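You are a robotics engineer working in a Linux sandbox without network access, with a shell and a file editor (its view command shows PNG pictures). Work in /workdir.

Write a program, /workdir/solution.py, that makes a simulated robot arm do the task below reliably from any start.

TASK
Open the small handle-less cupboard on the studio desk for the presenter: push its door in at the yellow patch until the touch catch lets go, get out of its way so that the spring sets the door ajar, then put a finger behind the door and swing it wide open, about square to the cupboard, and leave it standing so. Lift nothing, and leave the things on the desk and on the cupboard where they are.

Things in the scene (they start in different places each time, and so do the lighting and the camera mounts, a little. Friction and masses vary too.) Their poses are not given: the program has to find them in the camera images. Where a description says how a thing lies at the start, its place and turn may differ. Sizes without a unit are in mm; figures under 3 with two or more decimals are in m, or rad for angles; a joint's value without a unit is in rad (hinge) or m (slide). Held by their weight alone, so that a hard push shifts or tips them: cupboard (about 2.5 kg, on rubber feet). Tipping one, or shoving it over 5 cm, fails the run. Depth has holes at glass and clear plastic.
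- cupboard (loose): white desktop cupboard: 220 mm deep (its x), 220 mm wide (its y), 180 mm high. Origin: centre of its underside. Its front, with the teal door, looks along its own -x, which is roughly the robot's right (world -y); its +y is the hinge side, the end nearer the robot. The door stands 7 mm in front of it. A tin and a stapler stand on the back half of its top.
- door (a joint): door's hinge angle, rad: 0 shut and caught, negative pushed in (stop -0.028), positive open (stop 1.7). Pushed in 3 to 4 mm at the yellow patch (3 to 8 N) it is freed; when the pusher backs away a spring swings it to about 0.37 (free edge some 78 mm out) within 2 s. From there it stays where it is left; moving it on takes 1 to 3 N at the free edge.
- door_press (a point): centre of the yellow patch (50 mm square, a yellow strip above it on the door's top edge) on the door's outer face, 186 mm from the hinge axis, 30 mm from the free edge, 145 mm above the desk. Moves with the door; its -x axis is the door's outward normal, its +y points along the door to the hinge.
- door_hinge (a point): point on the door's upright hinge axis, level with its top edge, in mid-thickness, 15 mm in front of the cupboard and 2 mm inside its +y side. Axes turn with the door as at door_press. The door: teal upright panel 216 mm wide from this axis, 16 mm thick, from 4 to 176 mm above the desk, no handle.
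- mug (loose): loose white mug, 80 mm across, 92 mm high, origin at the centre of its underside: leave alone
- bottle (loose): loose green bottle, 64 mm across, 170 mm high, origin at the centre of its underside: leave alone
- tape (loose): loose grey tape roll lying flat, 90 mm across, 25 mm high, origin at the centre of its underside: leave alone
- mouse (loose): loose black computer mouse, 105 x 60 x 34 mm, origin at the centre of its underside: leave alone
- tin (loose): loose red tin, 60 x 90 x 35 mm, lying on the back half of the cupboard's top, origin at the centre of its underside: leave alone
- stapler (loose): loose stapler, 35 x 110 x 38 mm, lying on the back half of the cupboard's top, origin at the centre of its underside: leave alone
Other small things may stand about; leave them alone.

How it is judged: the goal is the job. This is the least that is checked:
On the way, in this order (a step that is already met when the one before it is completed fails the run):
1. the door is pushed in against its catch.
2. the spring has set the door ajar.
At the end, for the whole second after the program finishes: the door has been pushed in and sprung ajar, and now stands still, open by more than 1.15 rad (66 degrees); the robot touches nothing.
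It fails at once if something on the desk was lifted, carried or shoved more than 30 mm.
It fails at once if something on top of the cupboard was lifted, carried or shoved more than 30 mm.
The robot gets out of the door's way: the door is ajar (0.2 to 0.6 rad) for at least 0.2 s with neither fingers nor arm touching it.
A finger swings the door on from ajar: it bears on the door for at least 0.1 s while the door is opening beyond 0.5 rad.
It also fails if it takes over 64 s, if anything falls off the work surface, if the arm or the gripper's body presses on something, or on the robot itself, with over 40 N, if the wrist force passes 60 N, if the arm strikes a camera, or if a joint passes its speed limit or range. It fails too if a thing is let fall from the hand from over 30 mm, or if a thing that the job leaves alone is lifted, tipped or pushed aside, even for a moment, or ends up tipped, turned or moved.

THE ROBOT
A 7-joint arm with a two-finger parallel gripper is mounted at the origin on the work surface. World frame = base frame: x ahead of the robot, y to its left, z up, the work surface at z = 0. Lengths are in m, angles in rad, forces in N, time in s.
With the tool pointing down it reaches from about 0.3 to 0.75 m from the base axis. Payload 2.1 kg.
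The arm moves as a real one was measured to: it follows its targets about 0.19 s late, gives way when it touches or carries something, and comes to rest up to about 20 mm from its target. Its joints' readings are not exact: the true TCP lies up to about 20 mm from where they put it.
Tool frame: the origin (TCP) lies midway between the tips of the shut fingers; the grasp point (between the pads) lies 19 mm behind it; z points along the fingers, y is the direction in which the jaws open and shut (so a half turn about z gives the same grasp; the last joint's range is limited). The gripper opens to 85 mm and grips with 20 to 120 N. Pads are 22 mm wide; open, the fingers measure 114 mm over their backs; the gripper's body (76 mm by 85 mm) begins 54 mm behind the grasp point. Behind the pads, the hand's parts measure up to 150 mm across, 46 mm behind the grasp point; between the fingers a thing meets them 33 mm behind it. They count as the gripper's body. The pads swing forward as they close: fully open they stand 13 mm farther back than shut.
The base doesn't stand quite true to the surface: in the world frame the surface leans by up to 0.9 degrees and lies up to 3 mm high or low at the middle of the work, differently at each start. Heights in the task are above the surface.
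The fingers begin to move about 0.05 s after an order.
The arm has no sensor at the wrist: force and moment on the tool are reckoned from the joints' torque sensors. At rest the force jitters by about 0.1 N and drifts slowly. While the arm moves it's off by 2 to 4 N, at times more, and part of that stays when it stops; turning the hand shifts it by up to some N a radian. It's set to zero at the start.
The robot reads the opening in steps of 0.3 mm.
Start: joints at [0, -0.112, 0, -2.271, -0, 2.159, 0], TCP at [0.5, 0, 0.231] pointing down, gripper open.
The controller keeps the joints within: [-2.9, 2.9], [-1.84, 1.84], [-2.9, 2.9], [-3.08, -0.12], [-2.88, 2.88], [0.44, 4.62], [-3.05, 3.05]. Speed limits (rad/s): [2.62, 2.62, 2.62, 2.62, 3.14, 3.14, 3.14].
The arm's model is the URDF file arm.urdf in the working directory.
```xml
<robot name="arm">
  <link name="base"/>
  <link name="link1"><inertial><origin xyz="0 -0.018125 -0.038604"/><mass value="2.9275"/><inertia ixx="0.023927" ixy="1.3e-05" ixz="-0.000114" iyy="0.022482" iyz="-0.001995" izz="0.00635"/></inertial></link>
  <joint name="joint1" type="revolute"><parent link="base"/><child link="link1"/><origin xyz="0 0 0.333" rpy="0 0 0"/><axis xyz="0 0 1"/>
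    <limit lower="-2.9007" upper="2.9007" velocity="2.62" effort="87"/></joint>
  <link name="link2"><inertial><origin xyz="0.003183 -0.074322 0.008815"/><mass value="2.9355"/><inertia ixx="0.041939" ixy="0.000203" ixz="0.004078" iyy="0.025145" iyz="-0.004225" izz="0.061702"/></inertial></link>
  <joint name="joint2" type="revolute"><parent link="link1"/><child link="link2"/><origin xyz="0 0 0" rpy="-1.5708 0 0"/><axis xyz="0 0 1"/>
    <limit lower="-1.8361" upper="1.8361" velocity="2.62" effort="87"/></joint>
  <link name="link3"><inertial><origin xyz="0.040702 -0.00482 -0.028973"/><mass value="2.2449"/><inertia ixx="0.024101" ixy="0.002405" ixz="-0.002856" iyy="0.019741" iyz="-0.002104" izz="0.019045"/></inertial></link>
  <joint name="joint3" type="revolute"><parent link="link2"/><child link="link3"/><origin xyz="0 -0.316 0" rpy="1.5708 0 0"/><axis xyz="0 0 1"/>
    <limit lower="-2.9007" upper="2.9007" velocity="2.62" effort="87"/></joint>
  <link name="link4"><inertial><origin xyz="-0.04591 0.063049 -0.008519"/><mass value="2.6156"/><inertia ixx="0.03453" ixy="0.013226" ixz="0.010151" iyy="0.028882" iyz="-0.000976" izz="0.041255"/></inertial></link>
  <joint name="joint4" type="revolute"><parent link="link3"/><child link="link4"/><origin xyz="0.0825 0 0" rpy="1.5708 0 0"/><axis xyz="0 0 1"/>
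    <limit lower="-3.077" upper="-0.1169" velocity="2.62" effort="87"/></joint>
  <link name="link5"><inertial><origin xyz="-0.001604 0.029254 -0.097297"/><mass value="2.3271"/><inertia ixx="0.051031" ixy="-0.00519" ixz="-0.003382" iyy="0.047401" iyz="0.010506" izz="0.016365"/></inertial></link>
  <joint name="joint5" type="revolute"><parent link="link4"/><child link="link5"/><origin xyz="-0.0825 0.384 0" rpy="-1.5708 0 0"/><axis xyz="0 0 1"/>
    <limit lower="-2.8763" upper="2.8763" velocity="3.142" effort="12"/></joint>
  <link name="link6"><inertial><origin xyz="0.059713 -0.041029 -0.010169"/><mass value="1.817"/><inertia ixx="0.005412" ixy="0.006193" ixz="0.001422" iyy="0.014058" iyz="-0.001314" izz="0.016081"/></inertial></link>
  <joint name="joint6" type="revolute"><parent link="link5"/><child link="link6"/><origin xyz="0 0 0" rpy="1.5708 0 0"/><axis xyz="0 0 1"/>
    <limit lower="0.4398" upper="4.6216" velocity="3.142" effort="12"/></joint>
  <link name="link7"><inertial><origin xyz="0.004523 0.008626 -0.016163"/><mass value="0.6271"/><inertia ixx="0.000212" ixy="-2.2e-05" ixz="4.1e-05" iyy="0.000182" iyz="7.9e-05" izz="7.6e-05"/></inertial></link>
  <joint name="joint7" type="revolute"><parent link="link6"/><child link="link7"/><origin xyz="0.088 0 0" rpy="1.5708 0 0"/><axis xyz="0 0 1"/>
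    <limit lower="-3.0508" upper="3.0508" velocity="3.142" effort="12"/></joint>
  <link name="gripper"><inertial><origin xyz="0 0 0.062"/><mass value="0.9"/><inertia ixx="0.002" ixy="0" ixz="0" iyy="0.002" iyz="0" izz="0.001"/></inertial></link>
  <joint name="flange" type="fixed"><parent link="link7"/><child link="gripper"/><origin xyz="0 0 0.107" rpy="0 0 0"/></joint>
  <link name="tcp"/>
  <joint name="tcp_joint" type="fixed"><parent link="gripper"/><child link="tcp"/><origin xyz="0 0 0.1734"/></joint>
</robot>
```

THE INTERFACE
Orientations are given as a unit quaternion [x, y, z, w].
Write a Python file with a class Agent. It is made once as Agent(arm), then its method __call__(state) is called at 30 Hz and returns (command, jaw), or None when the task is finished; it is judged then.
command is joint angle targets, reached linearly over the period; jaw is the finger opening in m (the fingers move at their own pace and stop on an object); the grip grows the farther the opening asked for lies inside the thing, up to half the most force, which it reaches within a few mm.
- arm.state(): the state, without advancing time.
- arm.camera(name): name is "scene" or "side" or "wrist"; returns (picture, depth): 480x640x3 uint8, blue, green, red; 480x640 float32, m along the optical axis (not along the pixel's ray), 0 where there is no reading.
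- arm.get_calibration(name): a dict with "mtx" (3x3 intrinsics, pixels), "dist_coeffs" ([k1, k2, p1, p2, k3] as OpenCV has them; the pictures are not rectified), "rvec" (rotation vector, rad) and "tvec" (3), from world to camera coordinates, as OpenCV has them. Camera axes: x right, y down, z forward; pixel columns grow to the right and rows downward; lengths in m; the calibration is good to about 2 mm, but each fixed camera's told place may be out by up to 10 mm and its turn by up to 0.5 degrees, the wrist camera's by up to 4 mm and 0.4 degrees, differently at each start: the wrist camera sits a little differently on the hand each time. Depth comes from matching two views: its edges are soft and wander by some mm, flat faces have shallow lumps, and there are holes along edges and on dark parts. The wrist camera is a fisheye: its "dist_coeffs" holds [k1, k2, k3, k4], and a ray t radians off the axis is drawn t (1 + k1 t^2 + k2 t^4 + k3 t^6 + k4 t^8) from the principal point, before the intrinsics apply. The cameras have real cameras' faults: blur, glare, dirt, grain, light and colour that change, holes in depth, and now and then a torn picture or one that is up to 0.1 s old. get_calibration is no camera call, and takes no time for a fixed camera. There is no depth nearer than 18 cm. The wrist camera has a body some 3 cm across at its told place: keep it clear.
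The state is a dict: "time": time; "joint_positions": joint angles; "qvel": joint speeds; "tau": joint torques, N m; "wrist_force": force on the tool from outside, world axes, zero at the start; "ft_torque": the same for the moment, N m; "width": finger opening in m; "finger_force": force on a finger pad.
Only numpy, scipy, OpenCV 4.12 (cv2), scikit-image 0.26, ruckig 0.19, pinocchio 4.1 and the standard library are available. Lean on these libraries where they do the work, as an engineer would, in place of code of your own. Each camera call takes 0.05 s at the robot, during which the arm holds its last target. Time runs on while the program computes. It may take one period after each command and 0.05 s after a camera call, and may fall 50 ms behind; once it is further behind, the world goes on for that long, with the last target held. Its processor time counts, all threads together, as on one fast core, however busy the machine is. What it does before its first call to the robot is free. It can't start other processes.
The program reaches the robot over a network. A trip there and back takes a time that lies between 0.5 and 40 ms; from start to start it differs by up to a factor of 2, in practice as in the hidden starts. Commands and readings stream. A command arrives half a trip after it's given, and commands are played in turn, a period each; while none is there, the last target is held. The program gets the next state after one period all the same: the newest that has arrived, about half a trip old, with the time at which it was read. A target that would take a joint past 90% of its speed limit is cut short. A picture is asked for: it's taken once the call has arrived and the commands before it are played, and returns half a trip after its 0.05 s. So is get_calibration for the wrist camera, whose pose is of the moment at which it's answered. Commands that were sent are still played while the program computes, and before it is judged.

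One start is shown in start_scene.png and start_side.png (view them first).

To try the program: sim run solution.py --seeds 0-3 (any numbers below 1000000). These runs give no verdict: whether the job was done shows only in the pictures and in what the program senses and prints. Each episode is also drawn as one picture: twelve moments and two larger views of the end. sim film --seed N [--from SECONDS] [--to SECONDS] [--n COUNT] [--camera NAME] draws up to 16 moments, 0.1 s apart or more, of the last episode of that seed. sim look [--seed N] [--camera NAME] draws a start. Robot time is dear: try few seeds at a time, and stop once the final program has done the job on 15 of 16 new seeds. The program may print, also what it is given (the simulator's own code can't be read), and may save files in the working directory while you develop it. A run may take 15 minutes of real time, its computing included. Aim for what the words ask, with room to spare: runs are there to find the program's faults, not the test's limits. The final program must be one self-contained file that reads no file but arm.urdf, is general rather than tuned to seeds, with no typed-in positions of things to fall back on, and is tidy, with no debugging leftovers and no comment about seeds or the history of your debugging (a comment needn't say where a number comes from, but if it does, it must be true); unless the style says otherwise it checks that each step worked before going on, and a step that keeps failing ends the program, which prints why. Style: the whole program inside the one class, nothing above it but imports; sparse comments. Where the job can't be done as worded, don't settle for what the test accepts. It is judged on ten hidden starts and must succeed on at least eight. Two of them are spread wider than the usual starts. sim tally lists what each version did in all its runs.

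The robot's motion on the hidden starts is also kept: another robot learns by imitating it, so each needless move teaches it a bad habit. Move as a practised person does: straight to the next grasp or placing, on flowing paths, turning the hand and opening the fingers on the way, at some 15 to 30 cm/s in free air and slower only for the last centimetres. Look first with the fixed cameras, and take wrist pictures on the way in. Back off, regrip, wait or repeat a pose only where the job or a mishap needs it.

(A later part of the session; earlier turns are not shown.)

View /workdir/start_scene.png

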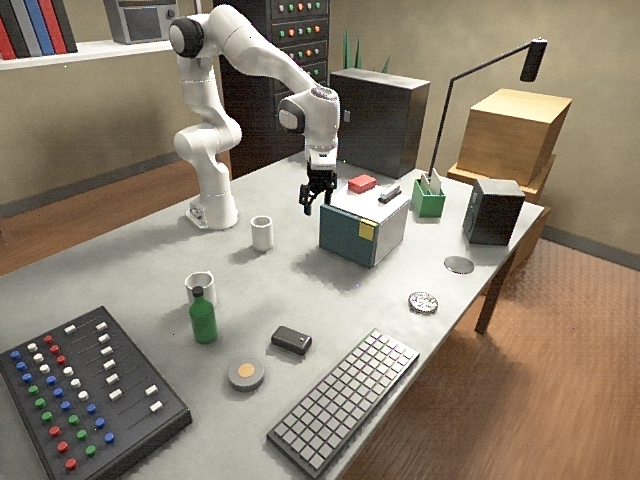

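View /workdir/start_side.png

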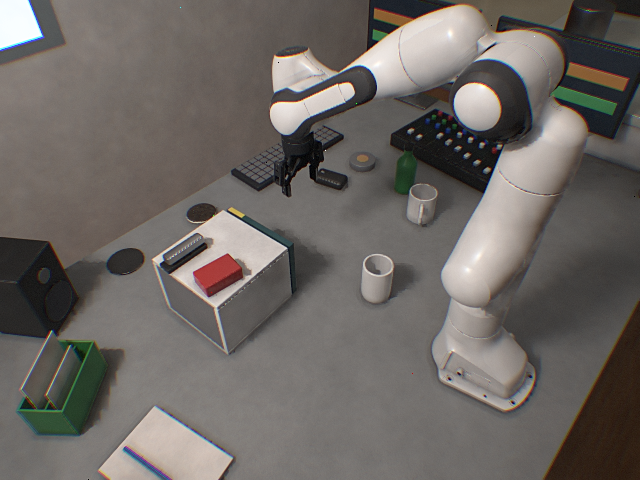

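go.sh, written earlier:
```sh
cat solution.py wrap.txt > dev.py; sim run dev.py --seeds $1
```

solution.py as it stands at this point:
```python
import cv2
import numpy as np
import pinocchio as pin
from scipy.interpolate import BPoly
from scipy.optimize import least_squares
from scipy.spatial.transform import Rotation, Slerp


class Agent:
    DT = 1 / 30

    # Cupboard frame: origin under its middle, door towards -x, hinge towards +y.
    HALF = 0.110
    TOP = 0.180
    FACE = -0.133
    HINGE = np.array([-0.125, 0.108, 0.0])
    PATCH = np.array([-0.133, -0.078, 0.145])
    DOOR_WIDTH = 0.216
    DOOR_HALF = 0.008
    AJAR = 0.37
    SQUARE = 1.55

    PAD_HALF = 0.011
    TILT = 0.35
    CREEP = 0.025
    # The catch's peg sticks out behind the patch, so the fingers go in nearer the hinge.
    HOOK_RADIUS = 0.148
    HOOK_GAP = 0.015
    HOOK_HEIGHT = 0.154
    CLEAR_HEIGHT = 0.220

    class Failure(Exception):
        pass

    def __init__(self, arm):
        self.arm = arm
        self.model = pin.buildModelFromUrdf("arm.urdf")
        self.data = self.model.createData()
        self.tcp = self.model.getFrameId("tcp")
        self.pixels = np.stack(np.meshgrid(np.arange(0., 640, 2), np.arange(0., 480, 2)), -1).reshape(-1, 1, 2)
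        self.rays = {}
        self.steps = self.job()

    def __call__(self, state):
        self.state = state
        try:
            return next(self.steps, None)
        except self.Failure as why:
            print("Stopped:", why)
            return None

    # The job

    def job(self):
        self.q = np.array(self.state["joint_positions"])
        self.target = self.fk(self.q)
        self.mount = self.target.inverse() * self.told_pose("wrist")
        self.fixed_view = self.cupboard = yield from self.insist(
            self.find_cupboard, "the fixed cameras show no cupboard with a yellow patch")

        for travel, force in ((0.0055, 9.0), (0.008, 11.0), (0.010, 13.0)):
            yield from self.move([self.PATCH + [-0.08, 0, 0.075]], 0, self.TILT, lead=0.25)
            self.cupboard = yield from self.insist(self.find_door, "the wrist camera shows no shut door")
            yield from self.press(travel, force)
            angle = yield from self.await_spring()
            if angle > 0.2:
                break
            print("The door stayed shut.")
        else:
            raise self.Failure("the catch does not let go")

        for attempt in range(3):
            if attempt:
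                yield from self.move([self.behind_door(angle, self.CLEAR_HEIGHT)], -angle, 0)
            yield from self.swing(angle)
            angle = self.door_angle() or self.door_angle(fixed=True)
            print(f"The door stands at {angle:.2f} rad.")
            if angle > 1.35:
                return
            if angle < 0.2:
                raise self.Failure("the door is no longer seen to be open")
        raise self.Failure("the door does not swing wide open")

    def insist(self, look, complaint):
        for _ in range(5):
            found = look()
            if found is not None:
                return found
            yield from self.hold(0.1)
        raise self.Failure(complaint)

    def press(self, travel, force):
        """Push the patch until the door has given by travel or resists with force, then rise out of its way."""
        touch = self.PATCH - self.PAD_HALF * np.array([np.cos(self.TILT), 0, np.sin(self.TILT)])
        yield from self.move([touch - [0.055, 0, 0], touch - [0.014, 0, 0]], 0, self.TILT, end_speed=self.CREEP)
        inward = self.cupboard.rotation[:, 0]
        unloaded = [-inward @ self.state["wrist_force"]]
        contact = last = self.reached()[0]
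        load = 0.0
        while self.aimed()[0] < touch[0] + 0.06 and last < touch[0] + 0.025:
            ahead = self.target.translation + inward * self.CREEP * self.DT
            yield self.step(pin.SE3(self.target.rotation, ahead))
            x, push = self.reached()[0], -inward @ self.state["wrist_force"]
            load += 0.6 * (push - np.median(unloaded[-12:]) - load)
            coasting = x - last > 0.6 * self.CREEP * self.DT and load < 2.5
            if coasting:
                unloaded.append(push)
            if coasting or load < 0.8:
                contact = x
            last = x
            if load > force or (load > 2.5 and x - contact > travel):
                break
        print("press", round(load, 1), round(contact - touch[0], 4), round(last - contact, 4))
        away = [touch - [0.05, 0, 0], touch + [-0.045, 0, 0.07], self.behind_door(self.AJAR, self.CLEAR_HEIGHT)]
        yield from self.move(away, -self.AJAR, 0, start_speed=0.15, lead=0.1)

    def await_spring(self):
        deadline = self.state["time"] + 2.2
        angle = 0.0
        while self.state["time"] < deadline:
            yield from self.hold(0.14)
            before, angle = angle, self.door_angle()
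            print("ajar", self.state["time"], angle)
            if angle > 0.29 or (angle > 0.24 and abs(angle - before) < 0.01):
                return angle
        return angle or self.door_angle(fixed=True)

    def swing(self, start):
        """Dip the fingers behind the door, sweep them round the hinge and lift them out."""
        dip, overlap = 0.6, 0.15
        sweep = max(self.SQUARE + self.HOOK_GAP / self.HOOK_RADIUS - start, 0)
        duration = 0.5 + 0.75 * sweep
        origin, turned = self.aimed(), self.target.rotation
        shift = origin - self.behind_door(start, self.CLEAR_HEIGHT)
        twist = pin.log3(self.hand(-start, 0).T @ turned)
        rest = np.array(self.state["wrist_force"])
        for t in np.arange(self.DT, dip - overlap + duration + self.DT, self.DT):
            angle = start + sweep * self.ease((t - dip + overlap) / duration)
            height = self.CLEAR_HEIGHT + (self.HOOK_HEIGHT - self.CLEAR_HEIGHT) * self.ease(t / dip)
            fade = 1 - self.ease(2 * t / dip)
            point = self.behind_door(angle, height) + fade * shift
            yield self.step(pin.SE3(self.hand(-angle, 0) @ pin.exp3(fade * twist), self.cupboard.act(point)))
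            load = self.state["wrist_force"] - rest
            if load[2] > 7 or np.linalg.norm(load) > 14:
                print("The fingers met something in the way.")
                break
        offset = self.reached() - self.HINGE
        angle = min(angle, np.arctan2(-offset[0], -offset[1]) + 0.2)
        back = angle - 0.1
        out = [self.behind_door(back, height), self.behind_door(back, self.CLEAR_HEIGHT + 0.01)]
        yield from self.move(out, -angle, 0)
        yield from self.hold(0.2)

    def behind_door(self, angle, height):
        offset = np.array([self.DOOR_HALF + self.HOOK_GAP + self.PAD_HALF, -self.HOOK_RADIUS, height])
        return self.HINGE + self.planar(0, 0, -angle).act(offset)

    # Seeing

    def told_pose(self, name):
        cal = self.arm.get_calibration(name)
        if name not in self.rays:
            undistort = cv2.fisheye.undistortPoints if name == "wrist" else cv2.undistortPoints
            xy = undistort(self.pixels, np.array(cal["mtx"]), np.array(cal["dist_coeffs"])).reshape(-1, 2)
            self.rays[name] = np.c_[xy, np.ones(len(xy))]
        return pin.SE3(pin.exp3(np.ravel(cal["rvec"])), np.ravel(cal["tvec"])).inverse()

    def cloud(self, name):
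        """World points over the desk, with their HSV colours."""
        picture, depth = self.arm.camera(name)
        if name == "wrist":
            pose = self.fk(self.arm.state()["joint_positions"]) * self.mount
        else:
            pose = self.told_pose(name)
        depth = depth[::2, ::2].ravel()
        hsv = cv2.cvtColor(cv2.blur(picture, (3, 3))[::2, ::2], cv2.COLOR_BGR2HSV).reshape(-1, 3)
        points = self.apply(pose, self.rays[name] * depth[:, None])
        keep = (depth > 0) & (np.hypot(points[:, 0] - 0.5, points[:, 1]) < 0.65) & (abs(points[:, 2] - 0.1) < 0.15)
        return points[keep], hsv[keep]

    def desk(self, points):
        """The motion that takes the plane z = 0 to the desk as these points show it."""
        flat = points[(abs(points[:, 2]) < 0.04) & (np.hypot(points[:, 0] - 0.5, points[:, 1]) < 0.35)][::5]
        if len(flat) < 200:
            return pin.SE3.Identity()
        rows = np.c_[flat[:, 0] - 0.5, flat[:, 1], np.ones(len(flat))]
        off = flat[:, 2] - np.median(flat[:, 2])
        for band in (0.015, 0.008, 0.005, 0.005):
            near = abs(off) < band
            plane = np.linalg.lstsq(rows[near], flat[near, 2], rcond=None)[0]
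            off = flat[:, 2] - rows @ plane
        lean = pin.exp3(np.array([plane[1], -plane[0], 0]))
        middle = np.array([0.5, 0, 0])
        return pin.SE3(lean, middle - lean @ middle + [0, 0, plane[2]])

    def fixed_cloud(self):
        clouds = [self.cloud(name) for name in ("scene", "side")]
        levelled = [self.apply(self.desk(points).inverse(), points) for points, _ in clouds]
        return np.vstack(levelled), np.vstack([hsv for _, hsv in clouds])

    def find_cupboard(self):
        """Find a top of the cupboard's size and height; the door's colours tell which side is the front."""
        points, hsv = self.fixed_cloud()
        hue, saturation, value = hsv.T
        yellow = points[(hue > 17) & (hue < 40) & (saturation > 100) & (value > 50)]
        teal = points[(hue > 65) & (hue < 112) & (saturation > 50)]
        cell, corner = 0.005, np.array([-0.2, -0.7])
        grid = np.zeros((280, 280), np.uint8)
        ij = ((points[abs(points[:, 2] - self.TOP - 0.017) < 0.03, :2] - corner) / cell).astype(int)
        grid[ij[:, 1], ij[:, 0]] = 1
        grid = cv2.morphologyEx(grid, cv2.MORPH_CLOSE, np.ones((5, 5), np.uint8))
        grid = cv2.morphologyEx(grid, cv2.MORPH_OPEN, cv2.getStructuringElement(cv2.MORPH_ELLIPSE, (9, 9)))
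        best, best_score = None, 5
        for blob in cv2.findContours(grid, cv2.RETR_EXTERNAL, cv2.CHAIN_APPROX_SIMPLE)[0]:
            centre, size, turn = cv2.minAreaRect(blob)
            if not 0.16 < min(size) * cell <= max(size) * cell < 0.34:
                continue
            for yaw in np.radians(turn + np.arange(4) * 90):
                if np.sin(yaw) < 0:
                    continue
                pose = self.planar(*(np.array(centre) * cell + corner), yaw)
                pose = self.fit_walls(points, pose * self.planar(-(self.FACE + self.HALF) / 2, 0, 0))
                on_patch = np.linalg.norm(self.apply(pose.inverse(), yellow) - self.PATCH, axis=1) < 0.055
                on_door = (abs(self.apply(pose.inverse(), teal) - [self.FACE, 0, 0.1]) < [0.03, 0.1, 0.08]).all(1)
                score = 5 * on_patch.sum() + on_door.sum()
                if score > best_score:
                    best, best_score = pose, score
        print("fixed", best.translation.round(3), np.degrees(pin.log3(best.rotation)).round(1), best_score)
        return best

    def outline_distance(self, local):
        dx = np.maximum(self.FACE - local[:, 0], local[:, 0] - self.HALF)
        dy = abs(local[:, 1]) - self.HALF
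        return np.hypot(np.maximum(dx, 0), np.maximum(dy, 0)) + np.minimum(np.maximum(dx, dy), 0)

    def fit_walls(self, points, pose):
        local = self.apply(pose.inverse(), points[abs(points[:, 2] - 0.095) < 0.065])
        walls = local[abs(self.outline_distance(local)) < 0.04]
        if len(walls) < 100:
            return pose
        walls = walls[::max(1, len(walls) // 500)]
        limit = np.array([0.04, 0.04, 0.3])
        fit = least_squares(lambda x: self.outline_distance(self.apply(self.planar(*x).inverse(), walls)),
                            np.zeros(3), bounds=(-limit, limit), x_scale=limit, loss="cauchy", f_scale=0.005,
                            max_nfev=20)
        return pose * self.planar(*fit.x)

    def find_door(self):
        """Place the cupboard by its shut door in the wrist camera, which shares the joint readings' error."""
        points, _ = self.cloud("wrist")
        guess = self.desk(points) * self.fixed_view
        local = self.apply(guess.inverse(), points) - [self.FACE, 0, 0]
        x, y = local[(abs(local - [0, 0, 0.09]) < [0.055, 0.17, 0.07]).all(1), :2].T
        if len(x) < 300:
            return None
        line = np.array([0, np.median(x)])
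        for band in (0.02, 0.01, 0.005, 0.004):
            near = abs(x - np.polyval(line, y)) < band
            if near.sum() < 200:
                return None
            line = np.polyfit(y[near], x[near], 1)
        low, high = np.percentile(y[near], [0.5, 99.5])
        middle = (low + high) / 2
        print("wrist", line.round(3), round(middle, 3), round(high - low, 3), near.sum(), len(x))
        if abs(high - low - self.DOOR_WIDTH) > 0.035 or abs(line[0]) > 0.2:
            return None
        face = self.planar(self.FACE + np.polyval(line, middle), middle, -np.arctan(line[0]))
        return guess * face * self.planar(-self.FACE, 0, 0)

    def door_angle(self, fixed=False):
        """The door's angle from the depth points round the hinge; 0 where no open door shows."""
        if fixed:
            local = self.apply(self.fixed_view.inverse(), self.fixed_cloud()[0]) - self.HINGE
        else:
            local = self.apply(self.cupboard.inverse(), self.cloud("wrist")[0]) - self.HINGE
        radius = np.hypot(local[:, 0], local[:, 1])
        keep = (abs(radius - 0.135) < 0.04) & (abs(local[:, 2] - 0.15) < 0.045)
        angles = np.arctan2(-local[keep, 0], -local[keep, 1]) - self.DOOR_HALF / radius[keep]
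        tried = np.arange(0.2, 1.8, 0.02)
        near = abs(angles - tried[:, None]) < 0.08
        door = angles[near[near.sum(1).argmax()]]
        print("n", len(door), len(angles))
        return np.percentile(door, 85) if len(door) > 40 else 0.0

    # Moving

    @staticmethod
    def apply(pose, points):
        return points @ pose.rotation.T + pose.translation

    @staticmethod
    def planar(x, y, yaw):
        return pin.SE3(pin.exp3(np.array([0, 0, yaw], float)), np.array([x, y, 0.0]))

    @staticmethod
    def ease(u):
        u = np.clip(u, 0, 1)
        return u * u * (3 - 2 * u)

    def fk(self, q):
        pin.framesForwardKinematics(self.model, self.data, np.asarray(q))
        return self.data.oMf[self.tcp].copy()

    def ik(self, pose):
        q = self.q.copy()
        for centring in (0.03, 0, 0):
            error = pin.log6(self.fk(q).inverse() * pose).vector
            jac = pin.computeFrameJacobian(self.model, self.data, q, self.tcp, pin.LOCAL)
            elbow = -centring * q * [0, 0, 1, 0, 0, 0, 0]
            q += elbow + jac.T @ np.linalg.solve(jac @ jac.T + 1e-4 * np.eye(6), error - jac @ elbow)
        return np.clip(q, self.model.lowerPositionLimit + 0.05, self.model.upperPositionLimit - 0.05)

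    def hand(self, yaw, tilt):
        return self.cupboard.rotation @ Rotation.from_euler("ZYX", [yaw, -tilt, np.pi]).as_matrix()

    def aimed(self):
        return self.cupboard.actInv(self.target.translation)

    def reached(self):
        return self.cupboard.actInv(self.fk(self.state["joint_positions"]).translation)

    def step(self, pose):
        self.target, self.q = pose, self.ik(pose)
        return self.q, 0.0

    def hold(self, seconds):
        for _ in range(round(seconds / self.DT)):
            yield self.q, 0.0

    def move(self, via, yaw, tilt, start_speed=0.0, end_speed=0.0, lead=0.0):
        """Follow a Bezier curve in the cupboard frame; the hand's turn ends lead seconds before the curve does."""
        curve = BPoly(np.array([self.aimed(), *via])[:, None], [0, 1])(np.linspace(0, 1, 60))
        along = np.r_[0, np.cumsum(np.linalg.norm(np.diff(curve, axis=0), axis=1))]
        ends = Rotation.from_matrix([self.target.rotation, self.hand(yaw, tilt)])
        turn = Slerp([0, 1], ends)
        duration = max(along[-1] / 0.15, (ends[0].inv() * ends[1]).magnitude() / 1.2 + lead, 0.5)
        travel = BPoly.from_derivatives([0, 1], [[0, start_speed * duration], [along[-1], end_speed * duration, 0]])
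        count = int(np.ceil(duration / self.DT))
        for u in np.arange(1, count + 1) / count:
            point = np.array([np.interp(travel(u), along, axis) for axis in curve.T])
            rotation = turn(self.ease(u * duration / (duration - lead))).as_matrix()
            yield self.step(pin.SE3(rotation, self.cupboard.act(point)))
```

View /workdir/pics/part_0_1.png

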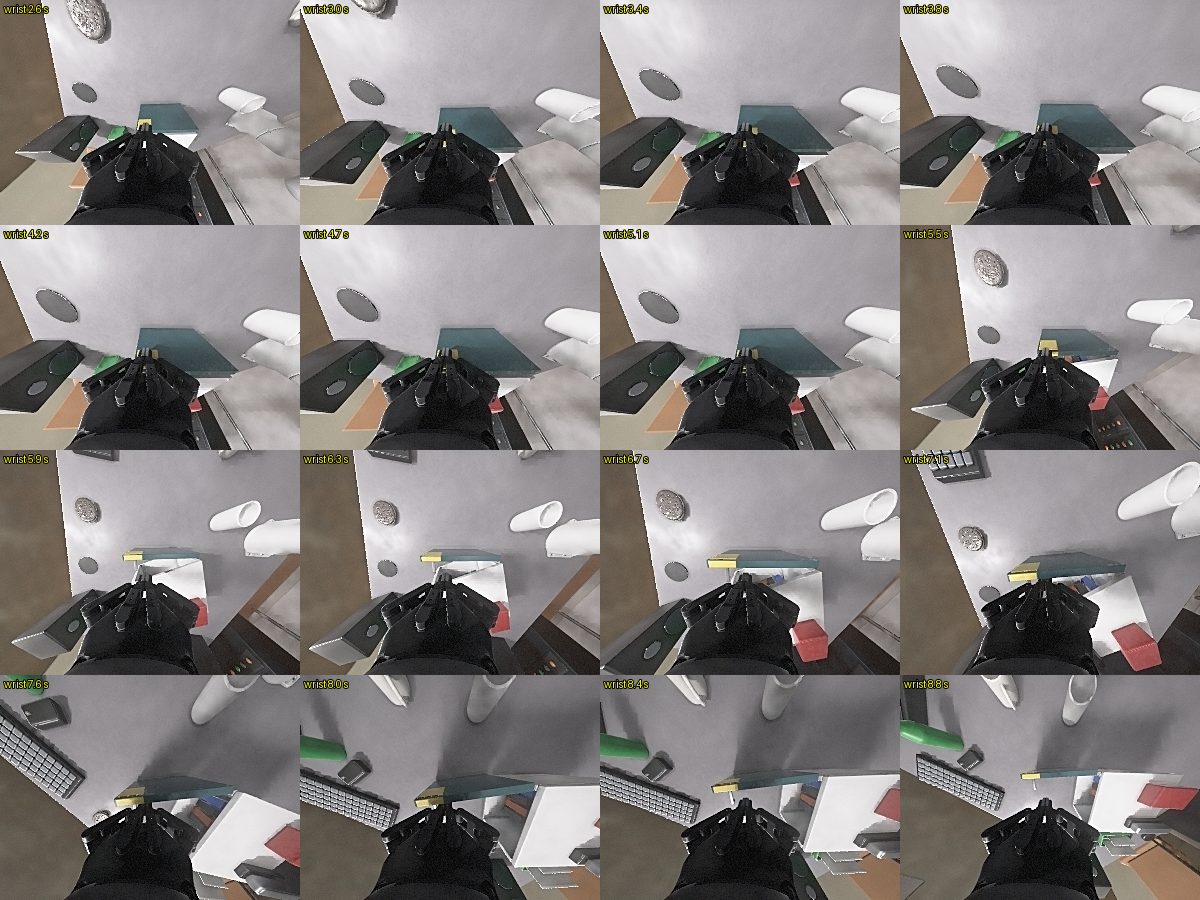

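```bash
cd /workdir; sed -i 's/SQUARE = 1.55/SQUARE = 1.58/; s/HOOK_HEIGHT = 0.154/HOOK_HEIGHT = 0.158/; s/touch - \[0.014, 0, 0\]/touch - [0.011, 0, 0]/; s/if angle > 0.29 or (angle > 0.24/if angle > 0.27 or (angle > 0.22/' solution.py
cat > stats.py <<'E'
import pickle,sys,glob,numpy as np,pinocchio as pin,solution,shift
np.set_printoptions(precision=0,suppress=True,linewidth=220)
a=solution.Agent(None)
for f in sys.argv[1:]:
  L=pickle.load(open(f,'rb'));S=L['st'];C=pin.SE3(S[-1][3]);N=np.array([s[4] for s in S])
  X=np.array([C.actInv(a.fk(s[0]['joint_positions']).translation) for s in S])*1e3;F=np.array([C.rotation.T@s[0]['wrist_force'] for s in S]);Q=np.array([s[0]['joint_positions'] for s in S])
  p=np.where(N=='press')[0];w=np.where(N=='swing')[0];d=X-a.HINGE*1e3;r=np.hypot(d[:,0],d[:,1])
  lo=w[X[w,2]<180];pm=np.where(N=='move')[0]
  print(f[-14:-4],'press',X[p[-1]],'%.1fs'%(len(p)/30),'pk %.1f'%(np.median(F[p[:10],0])-F[p[0]:p[-1]+8,0].min()),'| dip',X[lo[0]],'z',X[lo[8:],2].min().round(),X[lo[8:],2].max().round(),'r',r[lo].min().round(),r[lo].max().round(),'Fz %.1f'%(F[w,2]-F[w[0],2]).max(),'|F| %.1f'%np.linalg.norm(F[w]-F[w[0]],axis=1).max(),'minz0',X[pm,2].min().round(),'lim %.2f'%np.minimum(Q-a.model.lowerPositionLimit,a.model.upperPositionLimit-Q).min(),np.abs(shift.shift(L)[:2]).max().round(1).item())
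E
python stats.py logs/*; mkdir -p old; mv logs/* old; sh go.sh 3-9 | grep -v drawn; python stats.py logs/*; sim tally | tail -2
```

```text
3918704563 press [-136.  -69.  140.] 1.7s pk 9.7 | dip [-140.  -39.  175.] z 145.0 147.0 r 148.0 155.0 Fz 1.6 |F| 8.6 minz0 210.0 lim 0.34 1.0
3919041184 press [-136.  -80.  134.] 1.7s pk 8.8 | dip [-137.  -41.  177.] z 145.0 148.0 r 148.0 158.0 Fz 0.6 |F| 6.4 minz0 209.0 lim 0.81 0.3
3920212414 press [-134.  -80.  134.] 1.8s pk 8.1 | dip [-137.  -41.  176.] z 145.0 148.0 r 147.0 157.0 Fz 1.6 |F| 7.9 minz0 211.0 lim 0.81 0.2
seed 3: ran (10.07 s)
  peaks (forces smoothed over 0.04 s; joint_speed as a share of its limit): {'wrist_N': 7.3, 'joint_speed': 0.69}
  printed:
    fixed [0.553 0.137 0.   ] [ 0.   0.  98.5] 420
    wrist [-0.011 -0.022] -0.008 0.21 4102 4110
    press 5.6 0.0065 0.0056
    n 713 2676
    ajar 5.5917 0.332484008002762
    n 826 3164
    The door stands at 1.53 rad.
    logs/3984305065.pkl
seed 4: ran (9.71 s)
  peaks (forces smoothed over 0.04 s; joint_speed as a share of its limit): {'wrist_N': 8.73, 'joint_speed': 0.72}
  printed:
    fixed [0.578 0.192 0.   ] [ 0.   0.  71.2] 207
    wrist [-0.017 -0.014] -0.021 0.21 4005 4010
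    press 6.3 0.0032 0.0058
    n 1249 2700
    ajar 5.1917 0.30530532447580816
    n 852 3036
    The door stands at 1.53 rad.
    logs/3984416854.pkl
seed 5: ran (9.87 s)
  peaks (forces smoothed over 0.04 s; joint_speed as a share of its limit): {'wrist_N': 7.98, 'joint_speed': 0.61}
  printed:
    fixed [0.504 0.33  0.   ] [  0.    0.  100.4] 371
    wrist [-0.007 -0.022] -0.012 0.211 3563 3571
    press 6.3 0.0066 0.0055
    n 302 2054
    ajar 5.425 0.31888429281649444
    n 829 3014
    The door stands at 1.54 rad.
    logs/3984291073.pkl
seed 6: ran (10.11 s)
  peaks (forces smoothed over 0.04 s; joint_speed as a share of its limit): {'wrist_N': 7.87, 'joint_speed': 0.7}
  printed:
    fixed [0.521 0.11  0.   ] [  0.    0.  102.9] 330
    wrist [-0.01  -0.027] -0.002 0.211 4526 4538
    press 6.3 0.0056 0.0058
    n 711 2745
    ajar 5.625 0.33309263608024364
    n 830 3257
    The door stands at 1.53 rad.
    logs/3984354742.pkl
seed 7: ran (9.77 s)
  peaks (forces smoothed over 0.04 s; joint_speed as a share of its limit): {'wrist_N': 7.92, 'joint_speed': 0.63}
  printed:
    fixed [0.523 0.333 0.   ] [ 0.   0.  87.8] 108
    wrist [-0.005 -0.023] -0.016 0.21 4323 4335
    press 6.2 0.0039 0.0055
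    n 1243 3035
    ajar 5.2583 0.30128877564487033
    n 811 3004
    The door stands at 1.52 rad.
    logs/3999488079.pkl
seed 8: ran (10.15 s)
  peaks (forces smoothed over 0.04 s; joint_speed as a share of its limit): {'wrist_N': 7.25, 'joint_speed': 0.61}
  printed:
    fixed [0.502 0.254 0.   ] [  0.    0.  111.3] 369
    wrist [-0.004 -0.015] -0.016 0.211 4213 4222
    press 5.4 0.0045 0.0057
    n 714 2944
    ajar 5.6917 0.32022515761527265
    n 810 3016
    The door stands at 1.52 rad.
    logs/4000608378.pkl
seed 9: ran (9.62 s)
  peaks (forces smoothed over 0.04 s; joint_speed as a share of its limit): {'wrist_N': 7.95, 'joint_speed': 0.72}
  printed:
    fixed [0.559 0.109 0.   ] [ 0.  0. 79.] 294
    wrist [-0.01  -0.028] -0.014 0.21 4371 4387
    press 6.0 0.0054 0.0056
    n 614 2731
    ajar 5.1333 0.306184546273288
    n 848 3230
    The door stands at 1.52 rad.
    logs/4000507507.pkl
7 run
3984291073 press [-132.  -77.  134.] 1.7s pk 9.3 | dip [-138.  -40.  179.] z 149.0 152.0 r 148.0 159.0 Fz 2.6 |F| 6.1 minz0 211.0 lim 0.65 0.2
3984305065 press [-132.  -80.  134.] 1.8s pk 8.2 | dip [-139.  -40.  176.] z 149.0 152.0 r 148.0 158.0 Fz 2.1 |F| 6.2 minz0 207.0 lim 0.81 0.6
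3984354742 press [-132.  -79.  134.] 1.8s pk 9.8 | dip [-139.  -41.  176.] z 150.0 152.0 r 146.0 157.0 Fz 1.9 |F| 5.5 minz0 207.0 lim 0.81 0.9
3984416854 press [-135.  -69.  139.] 1.7s pk 9.2 | dip [-137.  -39.  177.] z 149.0 151.0 r 148.0 157.0 Fz 1.7 |F| 6.0 minz0 211.0 lim 0.48 0.8
3999488079 press [-134.  -72.  134.] 1.7s pk 10.2 | dip [-136.  -40.  177.] z 149.0 152.0 r 148.0 157.0 Fz 2.3 |F| 6.9 minz0 204.0 lim 0.51 0.1
4000507507 press [-133.  -78.  135.] 1.7s pk 7.3 | dip [-135.  -40.  176.] z 149.0 152.0 r 148.0 157.0 Fz 2.2 |F| 6.1 minz0 211.0 lim 0.60 0.2
4000608378 press [-133.  -80.  134.] 1.7s pk 8.4 | dip [-138.  -41.  178.] z 149.0 153.0 r 148.0 158.0 Fz 3.0 |F| 3.6 minz0 209.0 lim 0.81 0.2
version 5, dev.py: 7 runs, on seeds 3-9; peak wrist force 9 N, highest fall 0 mm, largest shift of a thing to be left alone 0 mm
The program as it stands hasn't run.
```

```bash
cd /workdir; python - <<'E'
import re
s=open('solution.py').read()
s=re.sub(r' *print\("(press|ajar|fixed|wrist|n)",.*\n','',s)
s=s.replace('''        touch = self.PATCH - self.PAD_HALF * np.array([np.cos(self.TILT), 0, np.sin(self.TILT)])
''','''        touch = self.PATCH - self.PAD_HALF * np.array([np.cos(self.TILT), 0, np.sin(self.TILT)]) + [0, 0, self.SAG]
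''').replace("    CREEP = 0.025\n","    SAG = 0.006\n    CREEP = 0.025\n").replace("HOOK_RADIUS = 0.148","HOOK_RADIUS = 0.146")
s=s.replace('''        away = [touch''','''        self.cupboard = self.cupboard * self.planar(np.clip(contact - touch[0], -0.008, 0.008), 0, 0)
        away = [touch''')
a=s.index('                print("The fingers met');b=s.index('        yield from self.hold(0.2)')
s=s[:a]+'''                print("The fingers met something in the way.")
                here = self.reached()
                out = [here, np.r_[here[:2], self.CLEAR_HEIGHT]]
                break
        else:
            out = [self.behind_door(angle - 0.1, z) for z in (self.HOOK_HEIGHT, self.CLEAR_HEIGHT + 0.01)]
        yield from self.move(out, -angle, 0)
'''+s[b:]
s=s.replace("magnitude() / 1.2","magnitude() / 1.1")
s=s.replace("        origin, turned = self.aimed(), self.target.rotation\n        shift = origin - ","        shift = self.aimed() - ").replace(".T @ turned)",".T @ self.target.rotation)")
open('solution.py','w').write(s)
E
cat > off2.py <<'E'
import pickle,glob,numpy as np,pinocchio as pin,solution,itertools
class Arm:
    def get_calibration(s,n): return s.L['cal'][n]
    def camera(s,n): return [p[1] for p in s.L['pics'] if p[0]==n][s.k]
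for f in sorted(glob.glob('logs/*')+glob.glob('old/*')):
    arm=Arm();arm.L=pickle.load(open(f,'rb'));a=solution.Agent(arm);arm.k=0;a.fixed_view=a.find_cupboard();s0=a.door_angle(True);arm.k=-1;print('fixed shut %.2f open %.2f'%(s0,a.door_angle(True)))
q0=np.array([0,-.112,0,-2.271,0,2.159,0.])
for x,y,yaw in itertools.product((.40,.52,.64),(.06,.36),(40,90,140)):
    a=solution.Agent(None);a.q=q0.copy();a.target=a.fk(q0);a.cupboard=a.planar(x,y,np.radians(yaw));a.state={'wrist_force':np.zeros(3),'joint_positions':q0,'time':0}
    Q=[q0];E=[]
    for g in (a.move([a.PATCH+[-.08,0,.075]],0,a.TILT,lead=.25),a.press(.005,9),a.swing(.35)):
        for q,_ in g: Q.append(q);a.state['joint_positions']=q;E.append(np.linalg.norm(a.fk(q).translation-a.target.translation))
    Q=np.array(Q);m=np.minimum(Q-a.model.lowerPositionLimit,a.model.upperPositionLimit-Q).min(0);v=(abs(np.diff(Q,axis=0))*30/a.model.velocityLimit).max(0)
    print(x,y,yaw,'lim %.2f j%d'%(m.min(),m.argmin()+1),'v %.2f j%d'%(v.max(),v.argmax()+1),'err %.4f'%max(E),a.target.translation.round(2))
E
python off2.py
mv logs/* old
sed 's/((0.0055, 9.0), (0.008/((0.0001, 1.0), (0.008/; s/sweep = max(self.SQUARE/sweep = max((1.0 if start < 0.6 else self.SQUARE)/' solution.py > t.py; cat t.py wrap.txt > dev.py; sim run dev.py --seeds 10;  sim tally | tail -2
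```

```text
fixed shut 0.00 open 1.54
fixed shut 0.00 open 1.50
fixed shut 0.00 open 1.54
fixed shut 0.00 open 1.51
fixed shut 0.00 open 1.54
fixed shut 0.00 open 1.52
fixed shut 0.00 open 1.55
fixed shut 0.00 open 1.53
fixed shut 0.00 open 1.51
fixed shut 0.00 open 1.49
0.4 0.06 40 lim 0.05 j4 v 0.57 j2 err 0.1424 [ 0.15 -0.05  0.23]
0.4 0.06 90 lim 0.32 j4 v 0.74 j7 err 0.0000 [ 0.32 -0.2   0.23]
0.4 0.06 140 lim 0.46 j7 v 0.57 j7 err 0.0000 [ 0.55 -0.17  0.23]
0.4 0.36 40 lim 0.05 j4 v 0.56 j6 err 0.0615 [0.15 0.25 0.23]
0.4 0.36 90 lim 0.18 j4 v 0.59 j7 err 0.0000 [0.32 0.1  0.23]
0.4 0.36 140 lim 0.81 j4 v 0.47 j7 err 0.0000 [0.55 0.13 0.23]
0.52 0.06 40 lim 0.05 j4 v 0.70 j7 err 0.0223 [ 0.27 -0.05  0.23]
0.52 0.06 90 lim 0.64 j4 v 0.72 j7 err 0.0000 [ 0.44 -0.2   0.23]
0.52 0.06 140 lim 0.05 j4 v 13.55 j4 err 0.3379 [ 0.67 -0.17  0.23]
0.52 0.36 40 lim 0.28 j4 v 0.48 j6 err 0.0000 [0.27 0.25 0.23]
0.52 0.36 90 lim 0.53 j4 v 0.57 j7 err 0.0000 [0.44 0.1  0.23]
0.52 0.36 140 lim 0.05 j4 v 19.45 j4 err 0.4549 [0.67 0.13 0.23]
0.64 0.06 40 lim 0.34 j4 v 0.90 j7 err 0.0000 [ 0.39 -0.05  0.23]
0.64 0.06 90 lim 0.81 j4 v 0.65 j7 err 0.0000 [ 0.56 -0.2   0.23]
0.64 0.06 140 lim 0.05 j1 v 65.28 j1 err 1.7769 [ 0.79 -0.17  0.23]
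0.64 0.36 40 lim 0.58 j4 v 0.50 j7 err 0.0000 [0.39 0.25 0.23]
0.64 0.36 90 lim 0.81 j4 v 0.52 j7 err 0.0000 [0.56 0.1  0.23]
0.64 0.36 140 lim 0.05 j1 v 65.28 j1 err 1.7667 [0.79 0.13 0.23]
seed 10: ran (18.85 s)
  peaks (forces smoothed over 0.04 s; joint_speed as a share of its limit): {'wrist_N': 10.21, 'joint_speed': 0.61}
  printed:
    The door stayed shut.
    The door stands at 0.98 rad.
    The door stands at 1.53 rad.
    logs/4087155147.pkl
seed 10 drawn, picture: /workdir/pics/film_21_10.png
1 run
version 6, dev.py: 1 runs, on seeds 10; peak wrist force 10 N, highest fall 0 mm, largest shift of a thing to be left alone 5 mm
The program as it stands hasn't run.
```

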